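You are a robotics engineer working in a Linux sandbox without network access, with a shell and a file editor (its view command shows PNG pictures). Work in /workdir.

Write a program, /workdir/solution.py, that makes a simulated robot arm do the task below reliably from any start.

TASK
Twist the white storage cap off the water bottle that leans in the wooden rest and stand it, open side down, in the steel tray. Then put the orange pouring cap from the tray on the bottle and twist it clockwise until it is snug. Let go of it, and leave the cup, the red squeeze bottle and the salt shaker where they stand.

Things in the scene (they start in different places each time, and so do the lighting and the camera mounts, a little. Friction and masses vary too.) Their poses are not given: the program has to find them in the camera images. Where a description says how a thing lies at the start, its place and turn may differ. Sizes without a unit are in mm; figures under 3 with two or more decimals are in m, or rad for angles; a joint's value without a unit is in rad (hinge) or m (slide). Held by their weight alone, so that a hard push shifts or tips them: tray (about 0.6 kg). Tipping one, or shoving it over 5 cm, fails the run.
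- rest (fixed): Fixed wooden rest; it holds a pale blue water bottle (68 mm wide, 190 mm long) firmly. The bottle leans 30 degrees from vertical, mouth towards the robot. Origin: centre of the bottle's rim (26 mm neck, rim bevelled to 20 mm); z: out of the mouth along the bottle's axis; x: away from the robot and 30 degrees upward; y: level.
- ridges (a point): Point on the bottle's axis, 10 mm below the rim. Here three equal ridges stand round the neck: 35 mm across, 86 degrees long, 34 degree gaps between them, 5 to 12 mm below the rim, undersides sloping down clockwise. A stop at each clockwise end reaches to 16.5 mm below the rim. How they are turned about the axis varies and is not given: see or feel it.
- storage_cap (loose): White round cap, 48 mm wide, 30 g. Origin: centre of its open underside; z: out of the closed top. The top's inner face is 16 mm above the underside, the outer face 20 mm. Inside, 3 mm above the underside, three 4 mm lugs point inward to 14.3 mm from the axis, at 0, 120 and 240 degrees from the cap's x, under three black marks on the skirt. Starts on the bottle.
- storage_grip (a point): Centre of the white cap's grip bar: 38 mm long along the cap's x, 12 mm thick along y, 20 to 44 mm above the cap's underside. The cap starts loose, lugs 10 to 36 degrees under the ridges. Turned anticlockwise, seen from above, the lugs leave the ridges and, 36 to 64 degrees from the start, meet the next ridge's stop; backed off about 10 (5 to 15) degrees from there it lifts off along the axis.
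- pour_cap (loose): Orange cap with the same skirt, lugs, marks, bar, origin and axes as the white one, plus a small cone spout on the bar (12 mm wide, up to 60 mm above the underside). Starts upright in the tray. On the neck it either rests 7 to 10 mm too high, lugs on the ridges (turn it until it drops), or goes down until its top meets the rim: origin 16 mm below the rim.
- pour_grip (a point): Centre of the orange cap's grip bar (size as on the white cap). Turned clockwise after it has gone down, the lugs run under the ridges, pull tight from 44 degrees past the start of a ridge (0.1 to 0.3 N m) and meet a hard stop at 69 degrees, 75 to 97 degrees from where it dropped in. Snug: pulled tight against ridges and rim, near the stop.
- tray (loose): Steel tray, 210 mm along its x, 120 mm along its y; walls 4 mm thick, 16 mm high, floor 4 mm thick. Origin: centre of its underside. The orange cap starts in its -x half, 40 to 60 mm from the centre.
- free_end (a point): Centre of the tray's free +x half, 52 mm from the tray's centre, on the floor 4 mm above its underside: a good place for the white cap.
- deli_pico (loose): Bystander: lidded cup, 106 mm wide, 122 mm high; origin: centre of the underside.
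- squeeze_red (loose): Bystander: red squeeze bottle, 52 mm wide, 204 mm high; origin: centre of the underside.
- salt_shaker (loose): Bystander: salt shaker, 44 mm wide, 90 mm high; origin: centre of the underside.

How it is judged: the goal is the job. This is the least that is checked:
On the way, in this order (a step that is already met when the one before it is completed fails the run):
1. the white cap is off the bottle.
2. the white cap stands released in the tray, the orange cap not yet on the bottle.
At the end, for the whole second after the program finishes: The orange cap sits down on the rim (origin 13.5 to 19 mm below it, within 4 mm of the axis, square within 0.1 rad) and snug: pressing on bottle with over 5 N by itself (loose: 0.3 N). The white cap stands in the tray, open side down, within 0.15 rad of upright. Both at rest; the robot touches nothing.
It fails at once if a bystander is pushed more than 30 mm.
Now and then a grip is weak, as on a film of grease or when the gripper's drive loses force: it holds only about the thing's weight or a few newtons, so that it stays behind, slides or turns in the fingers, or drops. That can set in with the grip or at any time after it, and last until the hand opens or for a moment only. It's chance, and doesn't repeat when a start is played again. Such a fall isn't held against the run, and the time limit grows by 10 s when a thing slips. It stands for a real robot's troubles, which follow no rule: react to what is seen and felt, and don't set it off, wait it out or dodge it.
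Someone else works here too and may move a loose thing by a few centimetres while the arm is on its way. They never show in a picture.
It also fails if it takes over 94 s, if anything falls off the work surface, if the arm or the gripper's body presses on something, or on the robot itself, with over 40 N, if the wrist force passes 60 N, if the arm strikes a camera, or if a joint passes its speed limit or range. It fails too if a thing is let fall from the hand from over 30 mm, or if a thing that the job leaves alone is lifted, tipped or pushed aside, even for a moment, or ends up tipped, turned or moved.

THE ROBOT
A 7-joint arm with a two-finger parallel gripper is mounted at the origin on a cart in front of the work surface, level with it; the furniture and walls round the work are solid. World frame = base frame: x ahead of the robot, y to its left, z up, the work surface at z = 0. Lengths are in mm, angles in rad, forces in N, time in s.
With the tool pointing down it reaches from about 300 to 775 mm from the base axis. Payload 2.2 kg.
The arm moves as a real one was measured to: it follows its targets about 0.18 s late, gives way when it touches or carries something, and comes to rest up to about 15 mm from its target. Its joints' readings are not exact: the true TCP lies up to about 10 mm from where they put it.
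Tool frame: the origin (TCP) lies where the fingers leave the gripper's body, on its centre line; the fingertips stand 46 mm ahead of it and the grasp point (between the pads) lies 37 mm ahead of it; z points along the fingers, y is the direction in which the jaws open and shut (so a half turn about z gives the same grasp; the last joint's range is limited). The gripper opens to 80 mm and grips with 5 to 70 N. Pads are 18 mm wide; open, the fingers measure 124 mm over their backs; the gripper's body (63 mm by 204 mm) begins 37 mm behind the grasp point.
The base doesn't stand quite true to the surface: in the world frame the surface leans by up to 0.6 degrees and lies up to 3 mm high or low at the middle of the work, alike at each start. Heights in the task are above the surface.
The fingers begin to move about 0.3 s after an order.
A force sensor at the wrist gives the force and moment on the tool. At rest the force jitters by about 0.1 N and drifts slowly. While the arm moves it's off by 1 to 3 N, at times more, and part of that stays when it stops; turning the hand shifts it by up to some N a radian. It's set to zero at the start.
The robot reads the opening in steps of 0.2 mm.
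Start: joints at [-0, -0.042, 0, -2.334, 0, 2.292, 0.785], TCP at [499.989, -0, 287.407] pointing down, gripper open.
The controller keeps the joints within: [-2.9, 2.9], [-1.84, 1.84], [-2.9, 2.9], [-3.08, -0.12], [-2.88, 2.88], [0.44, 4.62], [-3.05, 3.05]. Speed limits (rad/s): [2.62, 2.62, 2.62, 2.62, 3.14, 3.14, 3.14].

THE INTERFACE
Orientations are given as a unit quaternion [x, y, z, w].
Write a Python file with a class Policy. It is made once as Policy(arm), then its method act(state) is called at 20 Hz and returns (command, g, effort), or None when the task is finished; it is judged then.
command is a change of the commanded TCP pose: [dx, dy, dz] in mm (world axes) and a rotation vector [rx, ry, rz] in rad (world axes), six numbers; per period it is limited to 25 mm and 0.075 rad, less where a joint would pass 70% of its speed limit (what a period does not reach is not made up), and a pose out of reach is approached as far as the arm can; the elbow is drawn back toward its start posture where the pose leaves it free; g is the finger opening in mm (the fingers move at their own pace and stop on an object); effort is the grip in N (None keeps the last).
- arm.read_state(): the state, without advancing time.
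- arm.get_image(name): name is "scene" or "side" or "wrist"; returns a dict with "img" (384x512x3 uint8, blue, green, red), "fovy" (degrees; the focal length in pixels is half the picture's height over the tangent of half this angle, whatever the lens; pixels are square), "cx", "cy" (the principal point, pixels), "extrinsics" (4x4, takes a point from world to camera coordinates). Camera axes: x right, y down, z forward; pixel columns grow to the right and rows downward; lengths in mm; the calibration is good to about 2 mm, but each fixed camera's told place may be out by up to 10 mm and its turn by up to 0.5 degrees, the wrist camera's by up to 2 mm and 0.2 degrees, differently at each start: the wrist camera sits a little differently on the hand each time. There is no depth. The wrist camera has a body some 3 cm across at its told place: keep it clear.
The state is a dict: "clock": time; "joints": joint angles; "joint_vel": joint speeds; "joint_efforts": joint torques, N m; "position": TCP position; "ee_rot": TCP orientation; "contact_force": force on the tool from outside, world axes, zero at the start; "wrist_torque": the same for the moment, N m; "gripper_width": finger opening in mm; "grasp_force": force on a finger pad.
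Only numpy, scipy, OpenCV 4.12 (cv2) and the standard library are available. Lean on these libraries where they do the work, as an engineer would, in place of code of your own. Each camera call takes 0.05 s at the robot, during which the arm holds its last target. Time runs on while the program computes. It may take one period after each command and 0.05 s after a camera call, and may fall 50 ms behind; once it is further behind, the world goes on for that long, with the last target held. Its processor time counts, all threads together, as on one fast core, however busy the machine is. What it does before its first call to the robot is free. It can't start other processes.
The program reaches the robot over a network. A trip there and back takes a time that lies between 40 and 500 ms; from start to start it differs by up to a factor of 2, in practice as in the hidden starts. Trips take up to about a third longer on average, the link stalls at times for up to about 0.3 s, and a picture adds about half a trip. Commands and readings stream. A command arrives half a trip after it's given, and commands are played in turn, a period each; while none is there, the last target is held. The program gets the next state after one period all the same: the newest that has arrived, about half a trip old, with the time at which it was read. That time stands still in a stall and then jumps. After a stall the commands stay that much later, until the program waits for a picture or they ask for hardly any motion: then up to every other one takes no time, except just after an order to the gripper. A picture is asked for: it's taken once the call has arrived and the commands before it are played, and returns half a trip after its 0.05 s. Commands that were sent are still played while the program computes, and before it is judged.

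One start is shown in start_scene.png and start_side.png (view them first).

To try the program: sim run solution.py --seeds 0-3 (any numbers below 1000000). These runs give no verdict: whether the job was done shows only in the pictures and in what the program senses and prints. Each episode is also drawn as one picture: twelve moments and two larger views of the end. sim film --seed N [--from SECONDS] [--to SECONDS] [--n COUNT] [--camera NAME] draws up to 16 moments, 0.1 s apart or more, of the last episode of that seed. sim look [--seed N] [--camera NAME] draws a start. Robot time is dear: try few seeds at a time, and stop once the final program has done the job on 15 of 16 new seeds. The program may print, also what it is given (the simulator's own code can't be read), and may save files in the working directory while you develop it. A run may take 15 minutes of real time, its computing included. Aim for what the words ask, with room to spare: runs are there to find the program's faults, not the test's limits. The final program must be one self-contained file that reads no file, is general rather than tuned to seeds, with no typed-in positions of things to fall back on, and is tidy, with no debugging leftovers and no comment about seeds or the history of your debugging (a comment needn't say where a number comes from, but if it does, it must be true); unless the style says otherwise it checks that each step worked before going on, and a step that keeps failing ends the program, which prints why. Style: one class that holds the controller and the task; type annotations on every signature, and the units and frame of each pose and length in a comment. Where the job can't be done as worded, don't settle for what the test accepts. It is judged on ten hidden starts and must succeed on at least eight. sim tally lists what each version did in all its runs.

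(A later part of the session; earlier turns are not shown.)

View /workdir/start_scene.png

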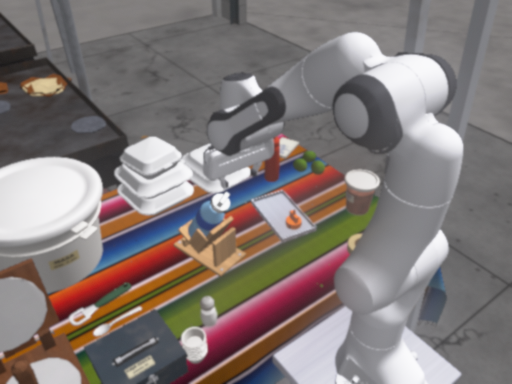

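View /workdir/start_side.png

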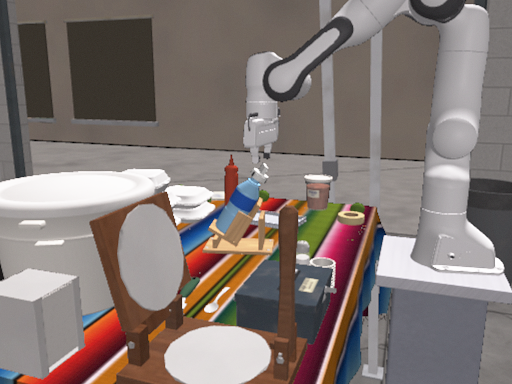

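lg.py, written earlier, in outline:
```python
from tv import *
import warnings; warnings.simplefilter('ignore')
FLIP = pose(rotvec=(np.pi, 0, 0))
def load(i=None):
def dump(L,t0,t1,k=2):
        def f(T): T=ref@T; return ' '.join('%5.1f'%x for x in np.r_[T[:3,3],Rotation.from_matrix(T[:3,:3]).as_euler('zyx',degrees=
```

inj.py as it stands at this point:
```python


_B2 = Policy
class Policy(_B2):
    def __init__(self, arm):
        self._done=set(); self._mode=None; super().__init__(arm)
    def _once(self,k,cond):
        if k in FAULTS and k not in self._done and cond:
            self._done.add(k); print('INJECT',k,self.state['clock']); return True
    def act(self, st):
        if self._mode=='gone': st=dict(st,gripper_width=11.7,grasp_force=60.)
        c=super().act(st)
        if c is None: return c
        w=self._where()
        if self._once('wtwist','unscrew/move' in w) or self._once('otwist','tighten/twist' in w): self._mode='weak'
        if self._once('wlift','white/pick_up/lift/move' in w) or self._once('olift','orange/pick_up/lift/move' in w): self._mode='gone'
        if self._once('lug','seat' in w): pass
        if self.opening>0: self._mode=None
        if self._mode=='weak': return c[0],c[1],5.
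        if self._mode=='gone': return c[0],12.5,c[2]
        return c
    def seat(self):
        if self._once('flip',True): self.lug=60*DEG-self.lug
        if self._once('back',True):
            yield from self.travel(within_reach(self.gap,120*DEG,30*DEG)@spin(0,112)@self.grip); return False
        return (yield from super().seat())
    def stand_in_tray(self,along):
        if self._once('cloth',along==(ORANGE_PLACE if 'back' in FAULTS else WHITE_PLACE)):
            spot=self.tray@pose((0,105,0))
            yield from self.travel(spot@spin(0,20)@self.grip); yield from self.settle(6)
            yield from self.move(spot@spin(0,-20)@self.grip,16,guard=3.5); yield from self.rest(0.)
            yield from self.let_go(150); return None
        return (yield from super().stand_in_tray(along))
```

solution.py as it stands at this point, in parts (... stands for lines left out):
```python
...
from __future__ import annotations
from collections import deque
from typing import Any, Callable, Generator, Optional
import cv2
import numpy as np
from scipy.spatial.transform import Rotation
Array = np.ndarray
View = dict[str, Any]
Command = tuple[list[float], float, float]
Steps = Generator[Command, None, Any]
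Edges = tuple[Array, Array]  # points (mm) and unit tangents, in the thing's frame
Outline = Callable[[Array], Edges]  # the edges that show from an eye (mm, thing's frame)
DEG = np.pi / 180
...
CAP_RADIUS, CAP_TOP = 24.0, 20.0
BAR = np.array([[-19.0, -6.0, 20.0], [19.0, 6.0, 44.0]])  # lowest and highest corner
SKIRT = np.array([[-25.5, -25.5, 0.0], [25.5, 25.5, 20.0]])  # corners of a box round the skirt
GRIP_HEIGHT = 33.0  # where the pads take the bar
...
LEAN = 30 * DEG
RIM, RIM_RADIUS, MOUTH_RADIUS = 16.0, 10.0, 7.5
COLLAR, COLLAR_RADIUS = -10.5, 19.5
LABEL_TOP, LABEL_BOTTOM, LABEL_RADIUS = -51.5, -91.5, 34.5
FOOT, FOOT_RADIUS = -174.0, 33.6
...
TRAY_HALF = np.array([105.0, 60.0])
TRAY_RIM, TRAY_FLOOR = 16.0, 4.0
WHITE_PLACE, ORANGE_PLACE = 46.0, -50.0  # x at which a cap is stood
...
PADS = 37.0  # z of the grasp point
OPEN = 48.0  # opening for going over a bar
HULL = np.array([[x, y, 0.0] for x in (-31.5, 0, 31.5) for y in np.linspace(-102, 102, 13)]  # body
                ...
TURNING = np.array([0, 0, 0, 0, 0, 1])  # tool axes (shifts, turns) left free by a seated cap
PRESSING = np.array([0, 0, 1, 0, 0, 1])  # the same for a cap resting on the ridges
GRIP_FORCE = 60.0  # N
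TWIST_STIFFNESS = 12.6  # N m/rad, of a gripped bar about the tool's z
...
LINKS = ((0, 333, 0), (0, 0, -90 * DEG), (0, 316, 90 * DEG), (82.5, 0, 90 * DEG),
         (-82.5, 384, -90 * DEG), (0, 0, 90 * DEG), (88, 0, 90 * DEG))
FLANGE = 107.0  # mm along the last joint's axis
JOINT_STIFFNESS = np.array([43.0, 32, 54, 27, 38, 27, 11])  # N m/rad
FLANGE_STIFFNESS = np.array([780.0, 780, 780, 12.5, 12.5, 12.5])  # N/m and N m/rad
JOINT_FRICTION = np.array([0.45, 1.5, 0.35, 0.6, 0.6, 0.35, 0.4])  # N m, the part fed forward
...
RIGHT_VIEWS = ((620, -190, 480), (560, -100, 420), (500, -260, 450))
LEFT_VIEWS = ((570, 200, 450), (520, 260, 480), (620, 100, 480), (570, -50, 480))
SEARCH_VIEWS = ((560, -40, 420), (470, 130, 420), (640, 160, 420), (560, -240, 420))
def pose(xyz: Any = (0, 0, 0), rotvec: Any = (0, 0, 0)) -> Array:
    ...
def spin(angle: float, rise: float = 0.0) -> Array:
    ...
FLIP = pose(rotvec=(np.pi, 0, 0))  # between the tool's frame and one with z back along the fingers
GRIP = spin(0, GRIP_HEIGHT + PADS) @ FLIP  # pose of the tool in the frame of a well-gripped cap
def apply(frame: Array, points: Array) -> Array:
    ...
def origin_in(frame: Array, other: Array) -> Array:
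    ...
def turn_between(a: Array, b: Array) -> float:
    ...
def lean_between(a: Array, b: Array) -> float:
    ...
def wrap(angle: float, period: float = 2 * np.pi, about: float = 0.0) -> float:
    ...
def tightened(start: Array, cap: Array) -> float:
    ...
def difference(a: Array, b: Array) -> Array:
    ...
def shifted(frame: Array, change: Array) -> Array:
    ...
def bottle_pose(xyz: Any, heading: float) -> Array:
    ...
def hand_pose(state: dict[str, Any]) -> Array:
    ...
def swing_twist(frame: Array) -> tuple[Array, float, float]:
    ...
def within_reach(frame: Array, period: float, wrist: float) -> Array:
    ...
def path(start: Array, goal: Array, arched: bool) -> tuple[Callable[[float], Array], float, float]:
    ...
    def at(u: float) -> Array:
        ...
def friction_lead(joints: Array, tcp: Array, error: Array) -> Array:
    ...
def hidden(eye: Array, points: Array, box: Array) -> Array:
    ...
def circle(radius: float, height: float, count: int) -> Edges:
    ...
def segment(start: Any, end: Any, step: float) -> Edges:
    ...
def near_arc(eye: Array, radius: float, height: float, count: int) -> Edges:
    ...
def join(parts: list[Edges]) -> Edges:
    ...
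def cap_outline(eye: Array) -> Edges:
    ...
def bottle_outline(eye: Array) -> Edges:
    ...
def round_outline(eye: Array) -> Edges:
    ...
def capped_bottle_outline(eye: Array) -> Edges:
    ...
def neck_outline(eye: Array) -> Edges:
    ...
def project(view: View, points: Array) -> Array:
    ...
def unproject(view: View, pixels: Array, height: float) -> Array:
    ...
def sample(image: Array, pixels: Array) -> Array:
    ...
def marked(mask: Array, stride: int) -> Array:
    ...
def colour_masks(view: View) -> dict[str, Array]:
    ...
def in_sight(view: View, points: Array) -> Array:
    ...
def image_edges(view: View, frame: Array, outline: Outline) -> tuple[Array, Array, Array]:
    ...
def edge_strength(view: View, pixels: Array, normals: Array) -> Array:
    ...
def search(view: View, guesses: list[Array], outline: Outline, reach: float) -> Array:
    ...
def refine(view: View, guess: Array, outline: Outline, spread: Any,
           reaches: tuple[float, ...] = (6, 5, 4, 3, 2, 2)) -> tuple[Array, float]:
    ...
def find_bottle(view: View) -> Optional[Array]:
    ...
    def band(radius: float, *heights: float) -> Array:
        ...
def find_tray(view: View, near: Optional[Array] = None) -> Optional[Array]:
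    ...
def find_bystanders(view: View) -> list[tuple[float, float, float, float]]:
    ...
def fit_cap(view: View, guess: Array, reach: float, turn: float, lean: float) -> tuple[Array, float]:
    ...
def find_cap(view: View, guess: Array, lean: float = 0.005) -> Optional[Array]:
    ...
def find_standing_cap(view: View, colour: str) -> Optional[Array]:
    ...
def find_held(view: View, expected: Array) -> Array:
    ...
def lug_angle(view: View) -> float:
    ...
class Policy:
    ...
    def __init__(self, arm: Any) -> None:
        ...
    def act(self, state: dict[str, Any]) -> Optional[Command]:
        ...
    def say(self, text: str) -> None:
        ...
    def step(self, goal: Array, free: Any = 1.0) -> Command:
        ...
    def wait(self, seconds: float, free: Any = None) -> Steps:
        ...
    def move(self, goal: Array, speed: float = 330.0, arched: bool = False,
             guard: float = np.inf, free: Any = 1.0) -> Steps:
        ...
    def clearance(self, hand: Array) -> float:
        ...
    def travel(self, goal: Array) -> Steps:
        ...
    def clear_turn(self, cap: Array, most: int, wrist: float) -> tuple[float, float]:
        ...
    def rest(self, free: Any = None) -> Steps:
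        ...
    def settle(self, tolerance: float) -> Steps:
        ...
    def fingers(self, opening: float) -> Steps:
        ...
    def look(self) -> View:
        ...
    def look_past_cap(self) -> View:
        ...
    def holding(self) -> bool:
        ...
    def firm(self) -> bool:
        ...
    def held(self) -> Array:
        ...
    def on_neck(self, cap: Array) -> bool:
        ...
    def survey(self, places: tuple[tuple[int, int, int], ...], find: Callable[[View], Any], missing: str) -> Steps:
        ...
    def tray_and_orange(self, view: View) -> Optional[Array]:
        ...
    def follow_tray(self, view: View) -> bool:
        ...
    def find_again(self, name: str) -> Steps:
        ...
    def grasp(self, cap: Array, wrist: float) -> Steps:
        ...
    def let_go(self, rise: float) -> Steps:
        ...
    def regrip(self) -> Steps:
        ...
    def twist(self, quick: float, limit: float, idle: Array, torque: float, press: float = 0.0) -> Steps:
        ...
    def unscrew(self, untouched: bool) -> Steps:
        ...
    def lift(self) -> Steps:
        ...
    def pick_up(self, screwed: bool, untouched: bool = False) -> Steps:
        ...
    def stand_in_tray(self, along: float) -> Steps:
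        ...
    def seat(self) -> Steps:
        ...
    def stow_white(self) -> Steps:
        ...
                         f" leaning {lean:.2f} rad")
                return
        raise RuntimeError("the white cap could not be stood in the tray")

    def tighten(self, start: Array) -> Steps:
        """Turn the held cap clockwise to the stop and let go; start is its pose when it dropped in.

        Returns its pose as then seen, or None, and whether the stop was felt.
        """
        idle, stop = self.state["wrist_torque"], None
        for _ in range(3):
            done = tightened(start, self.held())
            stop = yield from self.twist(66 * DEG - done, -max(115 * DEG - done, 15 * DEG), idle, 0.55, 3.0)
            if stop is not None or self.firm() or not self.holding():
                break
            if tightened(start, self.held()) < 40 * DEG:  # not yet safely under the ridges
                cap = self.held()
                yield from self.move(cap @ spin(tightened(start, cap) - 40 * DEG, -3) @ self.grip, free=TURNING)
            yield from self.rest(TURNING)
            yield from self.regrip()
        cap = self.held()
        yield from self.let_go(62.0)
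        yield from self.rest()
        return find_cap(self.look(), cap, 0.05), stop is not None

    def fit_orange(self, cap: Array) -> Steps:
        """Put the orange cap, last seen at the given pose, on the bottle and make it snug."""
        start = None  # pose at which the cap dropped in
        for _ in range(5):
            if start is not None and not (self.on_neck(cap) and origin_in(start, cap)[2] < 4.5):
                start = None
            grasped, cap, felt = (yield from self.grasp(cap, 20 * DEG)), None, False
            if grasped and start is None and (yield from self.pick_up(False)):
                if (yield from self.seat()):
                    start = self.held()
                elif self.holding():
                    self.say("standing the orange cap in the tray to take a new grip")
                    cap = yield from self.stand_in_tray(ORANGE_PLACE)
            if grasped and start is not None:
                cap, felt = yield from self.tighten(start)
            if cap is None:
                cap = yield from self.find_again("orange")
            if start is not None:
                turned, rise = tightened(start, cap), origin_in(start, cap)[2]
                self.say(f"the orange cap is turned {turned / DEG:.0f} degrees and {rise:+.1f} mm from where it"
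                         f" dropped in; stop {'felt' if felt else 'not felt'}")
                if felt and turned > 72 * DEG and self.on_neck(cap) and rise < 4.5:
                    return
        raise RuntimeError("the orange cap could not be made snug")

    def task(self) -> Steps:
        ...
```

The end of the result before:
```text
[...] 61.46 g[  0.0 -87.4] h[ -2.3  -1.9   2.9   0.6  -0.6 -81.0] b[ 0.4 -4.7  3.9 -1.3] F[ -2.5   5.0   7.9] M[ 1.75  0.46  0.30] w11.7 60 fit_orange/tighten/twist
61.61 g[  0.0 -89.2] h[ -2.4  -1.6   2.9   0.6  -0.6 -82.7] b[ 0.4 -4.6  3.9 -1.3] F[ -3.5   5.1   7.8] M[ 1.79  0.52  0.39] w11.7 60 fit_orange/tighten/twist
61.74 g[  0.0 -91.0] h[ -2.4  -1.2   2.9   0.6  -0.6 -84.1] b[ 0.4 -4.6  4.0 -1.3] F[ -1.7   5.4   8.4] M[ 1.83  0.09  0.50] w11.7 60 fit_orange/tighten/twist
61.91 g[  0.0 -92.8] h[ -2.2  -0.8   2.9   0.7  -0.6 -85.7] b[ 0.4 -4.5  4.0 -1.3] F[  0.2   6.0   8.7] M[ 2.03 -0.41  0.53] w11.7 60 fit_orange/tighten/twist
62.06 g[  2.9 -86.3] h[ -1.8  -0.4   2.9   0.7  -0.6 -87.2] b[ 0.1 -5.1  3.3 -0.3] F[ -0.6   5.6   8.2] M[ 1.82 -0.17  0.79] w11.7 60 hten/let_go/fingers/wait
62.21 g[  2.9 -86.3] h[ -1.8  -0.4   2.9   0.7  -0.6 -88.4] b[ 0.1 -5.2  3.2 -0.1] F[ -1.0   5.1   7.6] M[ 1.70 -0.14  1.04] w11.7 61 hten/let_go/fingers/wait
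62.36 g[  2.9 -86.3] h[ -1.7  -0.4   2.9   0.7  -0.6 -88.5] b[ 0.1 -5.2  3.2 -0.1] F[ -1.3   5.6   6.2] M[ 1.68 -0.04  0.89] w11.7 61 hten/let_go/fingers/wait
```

```bash
cd /workdir && cp solution.py v18.py && python3 - <<'E'
s=open('solution.py').read()
a=s[s.index('        Returns its pose as then seen, or None, and whether the stop was felt.'):s.index('    def fit_orange')]
b='''        A cap that binds in a slightly askew hand can feel like the stop, so the hand eases off
        and turns again until it is stopped twice at the same angle. Returns the cap's pose as
        then seen, or None, and whether the stop was felt.
        """
        idle, reached, felt = self.state["wrist_torque"], 0.0, False
        for _ in range(6):
            done = tightened(start, self.held())
            stop = yield from self.twist(66 * DEG - done, -max(115 * DEG - done, 15 * DEG), idle, 0.55, 3.0)
            cap = self.held()
            if stop is not None:
                felt, reached = abs(tightened(start, stop) - reached) < 1.5 * DEG, tightened(start, stop)
                if felt:
                    break
                self.goal = cap @ spin(turn_between(cap, stop)) @ self.grip
                yield from self.rest(TURNING)
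            elif self.firm() or not self.holding():
                break
            else:
                if tightened(start, cap) < 40 * DEG:  # not yet safely under the ridges
                    yield from self.move(cap @ spin(tightened(start, cap) - 40 * DEG, -3) @ self.grip, free=TURNING)
                yield from self.rest(TURNING)
                yield from self.regrip()
        cap = self.held()
        yield from self.let_go(62.0)
        yield from self.rest()
        return find_cap(self.look(), cap, 0.05), felt

'''
open('solution.py','w').write(s.replace(a,b))
E
cat solution.py devtail.py > dev.py && sim run dev.py --seeds 206 && python3 - <<'E'
from lg import *
V,L=load(-1)
tw=[l for l in L if 'tighten/twist' in l[3]]
dump(L,tw[0][0]['clock'],tw[-1][0]['clock']+1,3)
E
```

```text
seed 206: ran (65.93 s, 1.87 s of it while the program computed)
  peaks (forces smoothed over 0.04 s; joint_speed as a share of its limit): {'wrist_N': 9.76, 'joint_speed': 0.61}
  printed:
    log 218159_34
     20.4 s  the white cap met its stop after 38 degrees
     35.9 s  the white cap stands in the tray at x 50, y -3 mm, leaning 0.02 rad
     64.2 s  the orange cap is turned 77 degrees and -0.5 mm from where it dropped in; stop felt
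     64.2 s  done
seed 206 drawn, picture: /workdir/pics/film_58_206.png
1 run
54.60 g[  0.0   0.0] h[ -0.1   0.0   3.0  -0.1   0.0   2.0] b[-6.3 -3.1 -0.4 -0.7] F[  0.3   1.5   6.2] M[ 0.35 -1.16  0.05] w11.7 60 fit_orange/tighten/twist
55.06 g[ -0.0  -6.0] h[ -0.1  -0.0   3.0  -0.0   0.0   2.0] b[-5.9 -2.3  1.5 -0.6] F[  0.3   1.7   6.6] M[ 0.38 -1.18  0.05] w11.7 60 fit_orange/tighten/twist
55.25 g[ -0.0 -12.0] h[ -0.1  -0.1   3.0  -0.1   0.0   1.1] b[-6.1 -2.2  1.6 -0.5] F[ -0.1   1.6   5.0] M[ 0.32 -1.04  0.08] w11.7 60 fit_orange/tighten/twist
55.39 g[ -0.0 -18.0] h[ -0.1  -0.4   3.1  -0.1   0.1  -2.9] b[-6.3 -2.2  1.5 -0.5] F[ -0.7   1.2   4.1] M[ 0.23 -0.92  0.06] w11.7 60 fit_orange/tighten/twist
55.54 g[ -0.0 -24.0] h[ -0.3  -0.5   3.0   0.1   0.1  -8.3] b[-6.4 -2.1  1.6 -0.5] F[ -1.0   1.3   5.3] M[ 0.33 -0.98  0.05] w11.7 60 fit_orange/tighten/twist
55.68 g[ -0.0 -30.0] h[ -0.4  -0.7   3.0   0.4   0.2 -13.7] b[-6.4 -2.0  2.0 -0.5] F[  0.1   1.6   5.7] M[ 0.39 -1.00  0.04] w11.7 60 fit_orange/tighten/twist
55.85 g[ -0.0 -36.0] h[ -0.6  -1.0   3.1   0.6   0.3 -20.1] b[-6.3 -1.9  2.4 -0.5] F[ -0.1   1.7   5.3] M[ 0.35 -1.02  0.03] w11.7 60 fit_orange/tighten/twist
56.01 g[ -0.0 -42.0] h[ -0.8  -1.0   3.1   0.7   0.3 -26.1] b[-6.2 -1.8  2.7 -0.5] F[ -0.6   1.0   5.2] M[ 0.30 -0.99  0.04] w11.7 60 fit_orange/tighten/twist
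56.15 g[ -0.0 -48.0] h[ -0.8  -1.1   3.0   0.9   0.2 -31.7] b[-6.2 -1.8  2.8 -0.6] F[  0.0   0.9   5.1] M[ 0.27 -1.13  0.06] w11.7 60 fit_orange/tighten/twist
56.30 g[ -0.0 -54.0] h[ -0.9  -1.4   3.0   1.0   0.1 -37.6] b[-6.1 -1.9  2.9 -0.8] F[ -0.0   2.4   2.9] M[ 0.20 -1.31  0.12] w11.7 60 fit_orange/tighten/twist
56.45 g[ -0.0 -60.0] h[ -0.9  -1.6   2.9   1.2  -0.1 -43.1] b[-5.9 -2.0  3.0 -1.0] F[  0.6   1.1   1.9] M[ 0.11 -1.44  0.14] w11.7 60 fit_orange/tighten/twist
56.49 g[ -0.0 -62.0] h[ -1.0  -1.7   2.9   1.2  -0.1 -44.7] b[-5.9 -2.0  3.0 -1.1] F[ -0.2   0.1   0.5] M[-0.07 -1.36  0.19] w11.7 60 fit_orange/tighten/twist
56.75 g[ -0.0 -65.2] h[ -1.1  -2.3   2.7   1.3  -0.6 -54.4] b[-5.8 -2.0  2.5 -1.0] F[  2.2   1.4   1.2] M[ 0.03 -1.85  0.20] w11.7 60 fit_orange/tighten/twist
56.90 g[ -0.0 -67.0] h[ -1.2  -2.5   2.7   1.4  -0.8 -58.5] b[-5.7 -2.0  2.2 -1.0] F[  0.4   2.0   5.2] M[ 0.23 -1.60  0.15] w11.7 60 fit_orange/tighten/twist
57.04 g[ -0.0 -68.8] h[ -1.4  -2.5   2.6   1.4  -0.9 -61.2] b[-5.7 -2.0  2.1 -0.9] F[  0.0   0.5   0.7] M[-0.29 -1.66  0.23] w11.7 60 fit_orange/tighten/twist
57.17 g[ -0.0 -70.6] h[ -1.3  -2.7   2.6   1.4  -1.0 -63.3] b[-5.7 -2.0  2.0 -0.9] F[ -1.5  -0.9  -1.6] M[-0.56 -1.34  0.31] w11.7 60 fit_orange/tighten/twist
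57.32 g[ -0.0 -72.4] h[ -1.2  -3.0   2.5   1.4  -1.1 -65.4] b[-5.7 -2.0  2.0 -0.9] F[  0.9   1.1   3.5] M[ 0.01 -2.21  0.25] w11.7 61 fit_orange/tighten/twist
57.48 g[ -0.0 -74.2] h[ -1.1  -3.0   2.5   1.4  -1.1 -67.2] b[-5.7 -2.0  2.0 -0.8] F[  0.7   0.8   2.5] M[-0.13 -2.20  0.38] w11.7 61 fit_orange/tighten/twist
57.65 g[ -0.0 -75.9] h[ -1.2  -3.0   2.5   1.4  -1.2 -68.9] b[-5.7 -2.0  2.0 -0.9] F[ -3.2  -2.4  -1.9] M[-0.79 -1.40  0.35] w11.7 61 fit_orange/tighten/twist
57.81 g[ -0.0 -77.7] h[ -1.5  -2.9   2.5   1.4  -1.2 -70.8] b[-5.7 -2.0  2.0 -0.9] F[ -2.7  -1.5  -2.0] M[-0.75 -1.37  0.45] w11.7 61 fit_orange/tighten/twist
57.94 g[ -0.0 -79.5] h[ -1.7  -2.9   2.5   1.4  -1.2 -72.2] b[-5.7 -2.0  2.0 -0.9] F[ -2.7  -1.4  -1.9] M[-0.75 -1.37  0.56] w11.7 61 fit_orange/tighten/twist
58.08 g[  2.5 -70.0] h[ -1.8  -2.9   2.5   1.4  -1.2 -73.9] b[-6.0 -1.7  1.7  0.6] F[ -2.9  -1.4  -1.5] M[-0.69 -1.28  0.55] w11.7 61 orange/tighten/rest/wait
58.26 g[  2.5 -70.0] h[ -2.0  -2.9   2.5   1.4  -1.3 -75.5] b[-6.0 -1.6  1.7  0.8] F[ -3.1  -1.6  -2.5] M[-0.81 -1.26  0.84] w11.7 61 fit_orange/tighten/rest
58.40 g[  2.5 -70.0] h[ -2.2  -3.1   2.5   1.4  -1.3 -75.9] b[-6.0 -1.6  1.7  0.8] F[ -3.1  -1.3  -3.4] M[-0.44 -1.16  0.14] w11.7 60 fit_orange/tighten/rest
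58.56 g[  2.5 -70.0] h[ -1.9  -3.2   2.6   1.4  -1.3 -72.1] b[-6.0 -1.7  1.7  0.8] F[ -0.3   0.1  -1.7] M[-0.22 -1.62 -0.04] w11.7 60 fit_orange/tighten/rest
58.70 g[  2.5 -70.0] h[ -1.8  -3.1   2.4   1.4  -1.3 -71.0] b[-6.0 -1.7  1.7  0.9] F[  0.6   1.8   0.4] M[ 0.13 -2.10 -0.02] w11.7 61 fit_orange/tighten/rest
58.85 g[ -0.6 -71.2] h[ -1.7  -3.1   2.4   1.4  -1.3 -70.6] b[-5.8 -2.0  1.7 -0.0] F[  0.7   1.6   0.6] M[ 0.14 -2.17 -0.00] w11.7 61 fit_orange/tighten/twist
59.00 g[ -0.6 -73.0] h[ -1.7  -3.1   2.4   1.4  -1.3 -70.5] b[-5.6 -2.2  1.8 -0.7] F[  0.6   1.8   0.9] M[ 0.18 -2.18  0.01] w11.7 61 fit_orange/tighten/twist
59.15 g[ -0.6 -74.8] h[ -1.7  -3.1   2.4   1.4  -1.3 -70.5] b[-5.6 -2.2  1.8 -0.8] F[  0.5   1.9   1.0] M[ 0.17 -2.18  0.01] w11.7 61 fit_orange/tighten/twist
59.30 g[ -0.6 -76.6] h[ -1.7  -3.1   2.4   1.4  -1.3 -70.9] b[-5.6 -2.2  1.8 -0.9] F[  0.7   1.8   3.3] M[ 0.16 -2.24  0.16] w11.7 61 fit_orange/tighten/twist
59.46 g[ -0.6 -78.4] h[ -1.7  -3.0   2.3   1.5  -1.3 -72.2] b[-5.6 -2.2  1.9 -0.9] F[  1.2   3.2   5.2] M[ 0.34 -2.31  0.44] w11.7 61 fit_orange/tighten/twist
59.60 g[ -0.6 -80.2] h[ -1.6  -3.1   2.4   1.4  -1.3 -73.5] b[-5.6 -2.2  1.9 -0.9] F[ -2.6  -0.3  -1.2] M[-0.38 -1.49  0.57] w11.7 61 fit_orange/tighten/twist
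59.74 g[ -0.6 -82.0] h[ -2.0  -3.0   2.4   1.5  -1.3 -75.3] b[-5.6 -2.1  1.9 -0.9] F[ -2.4  -0.5  -1.2] M[-0.44 -1.45  0.42] w11.7 61 fit_orange/tighten/twist
59.90 g[  2.4 -74.2] h[ -2.3  -3.0   2.4   1.5  -1.3 -76.9] b[-5.8 -1.9  1.8 -0.1] F[ -2.4  -0.3  -1.1] M[-0.44 -1.40  0.62] w11.7 61 orange/tighten/rest/wait
60.05 g[  2.4 -74.2] h[ -2.5  -3.0   2.4   1.5  -1.2 -78.2] b[-6.0 -1.7  1.7  0.7] F[ -2.3   0.0  -0.7] M[-0.42 -1.34  0.82] w11.9 62 orange/tighten/rest/wait
60.19 g[  2.4 -74.2] h[ -2.6  -2.9   2.4   1.5  -1.2 -79.5] b[-6.0 -1.7  1.7  0.8] F[ -2.0   0.0  -1.7] M[-0.43 -1.32  0.98] w11.9 62 fit_orange/tighten/rest
60.34 g[  2.4 -74.2] h[ -2.6  -3.0   2.4   1.5  -1.2 -77.9] b[-6.0 -1.7  1.7  0.8] F[ -2.2  -0.9  -3.4] M[-0.51 -1.32  0.32] w11.7 61 fit_orange/tighten/rest
60.50 g[  2.4 -74.2] h[ -2.5  -3.1   2.4   1.5  -1.2 -75.3] b[-6.0 -1.7  1.7  0.8] F[  1.3   2.5   3.2] M[ 0.33 -2.18  0.02] w11.7 61 fit_orange/tighten/rest
60.63 g[  2.4 -74.2] h[ -2.5  -3.1   2.4   1.5  -1.2 -74.8] b[-6.0 -1.7  1.7  0.8] F[  1.3   2.9   3.2] M[ 0.37 -2.19  0.01] w11.7 61 fit_orange/tighten/rest
60.81 g[ -0.6 -75.8] h[ -2.5  -3.1   2.4   1.5  -1.2 -74.6] b[-5.7 -2.1  1.8 -0.4] F[  1.0   2.7   3.4] M[ 0.38 -2.18  0.02] w11.7 61 fit_orange/tighten/twist
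60.95 g[ -0.6 -77.6] h[ -2.5  -3.1   2.4   1.5  -1.2 -74.5] b[-5.6 -2.2  1.8 -0.8] F[  1.0   2.8   3.5] M[ 0.38 -2.18  0.01] w11.7 61 fit_orange/tighten/twist
61.08 g[ -0.6 -79.4] h[ -2.5  -3.1   2.4   1.5  -1.2 -74.5] b[-5.6 -2.2  1.8 -0.9] F[  1.3   2.4   3.4] M[ 0.30 -2.25  0.01] w11.7 61 fit_orange/tighten/twist
61.25 g[ -0.6 -81.2] h[ -2.5  -3.1   2.4   1.5  -1.2 -75.3] b[-5.6 -2.2  1.8 -0.9] F[  1.5   2.8   5.0] M[ 0.33 -2.21  0.28] w11.7 61 fit_orange/tighten/twist
61.40 g[ -0.6 -83.0] h[ -2.5  -3.0   2.3   1.5  -1.2 -76.5] b[-5.6 -2.2  1.9 -0.9] F[  1.6   3.6   6.7] M[ 0.48 -2.25  0.56] w11.7 61 fit_orange/tighten/twist
61.56 g[  2.3 -77.4] h[ -2.6  -3.0   2.3   1.5  -1.2 -77.9] b[-5.7 -2.0  1.8 -0.2] F[ -1.6   1.1   1.4] M[-0.17 -1.50  0.73] w11.7 61 hten/let_go/fingers/wait
61.70 g[  2.3 -77.4] h[ -2.7  -3.0   2.4   1.5  -1.2 -79.1] b[-5.8 -2.0  1.7 -0.0] F[ -2.2   1.2   1.3] M[-0.19 -1.46  0.93] w11.9 62 hten/let_go/fingers/wait
61.85 g[  2.3 -77.4] h[ -2.6  -2.9   2.5   1.5  -1.2 -80.4] b[-5.8 -2.0  1.7 -0.0] F[ -1.7   2.9   3.5] M[ 0.41 -1.04  0.58] w11.7 60 hten/let_go/fingers/wait
62.00 g[  2.3 -77.4] h[ -2.7  -2.8   2.5   1.5  -1.2 -79.1] b[-5.8 -2.0  1.7 -0.0] F[ -0.9   1.4   0.2] M[ 0.08 -1.46  0.10] w11.7 60 hten/let_go/fingers/wait
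62.15 g[  2.3 -77.4] h[ -2.6  -3.2   2.6   1.5  -1.2 -78.8] b[-5.8 -2.0  1.7 -0.0] F[ -1.1   0.1  -0.3] M[-0.02 -0.89 -0.03] w19.5  0 e/tighten/let_go/fingers
62.30 g[  2.3 -77.4] h[ -2.1  -4.4   3.0   1.4  -1.2 -78.7] b[-5.8 -2.0  1.7 -0.0] F[ -0.5   0.5  -0.2] M[-0.02 -0.92 -0.02] w34.1  0 e/tighten/let_go/fingers
62.45 g[  2.3 -77.4] h[ -2.0  -4.6   3.1   1.4  -1.2 -78.6] b[-5.8 -2.0  1.7 -0.0] F[ -0.7   0.2  -0.1] M[-0.02 -0.90 -0.03] w46.5  0 e/tighten/let_go/fingers
```

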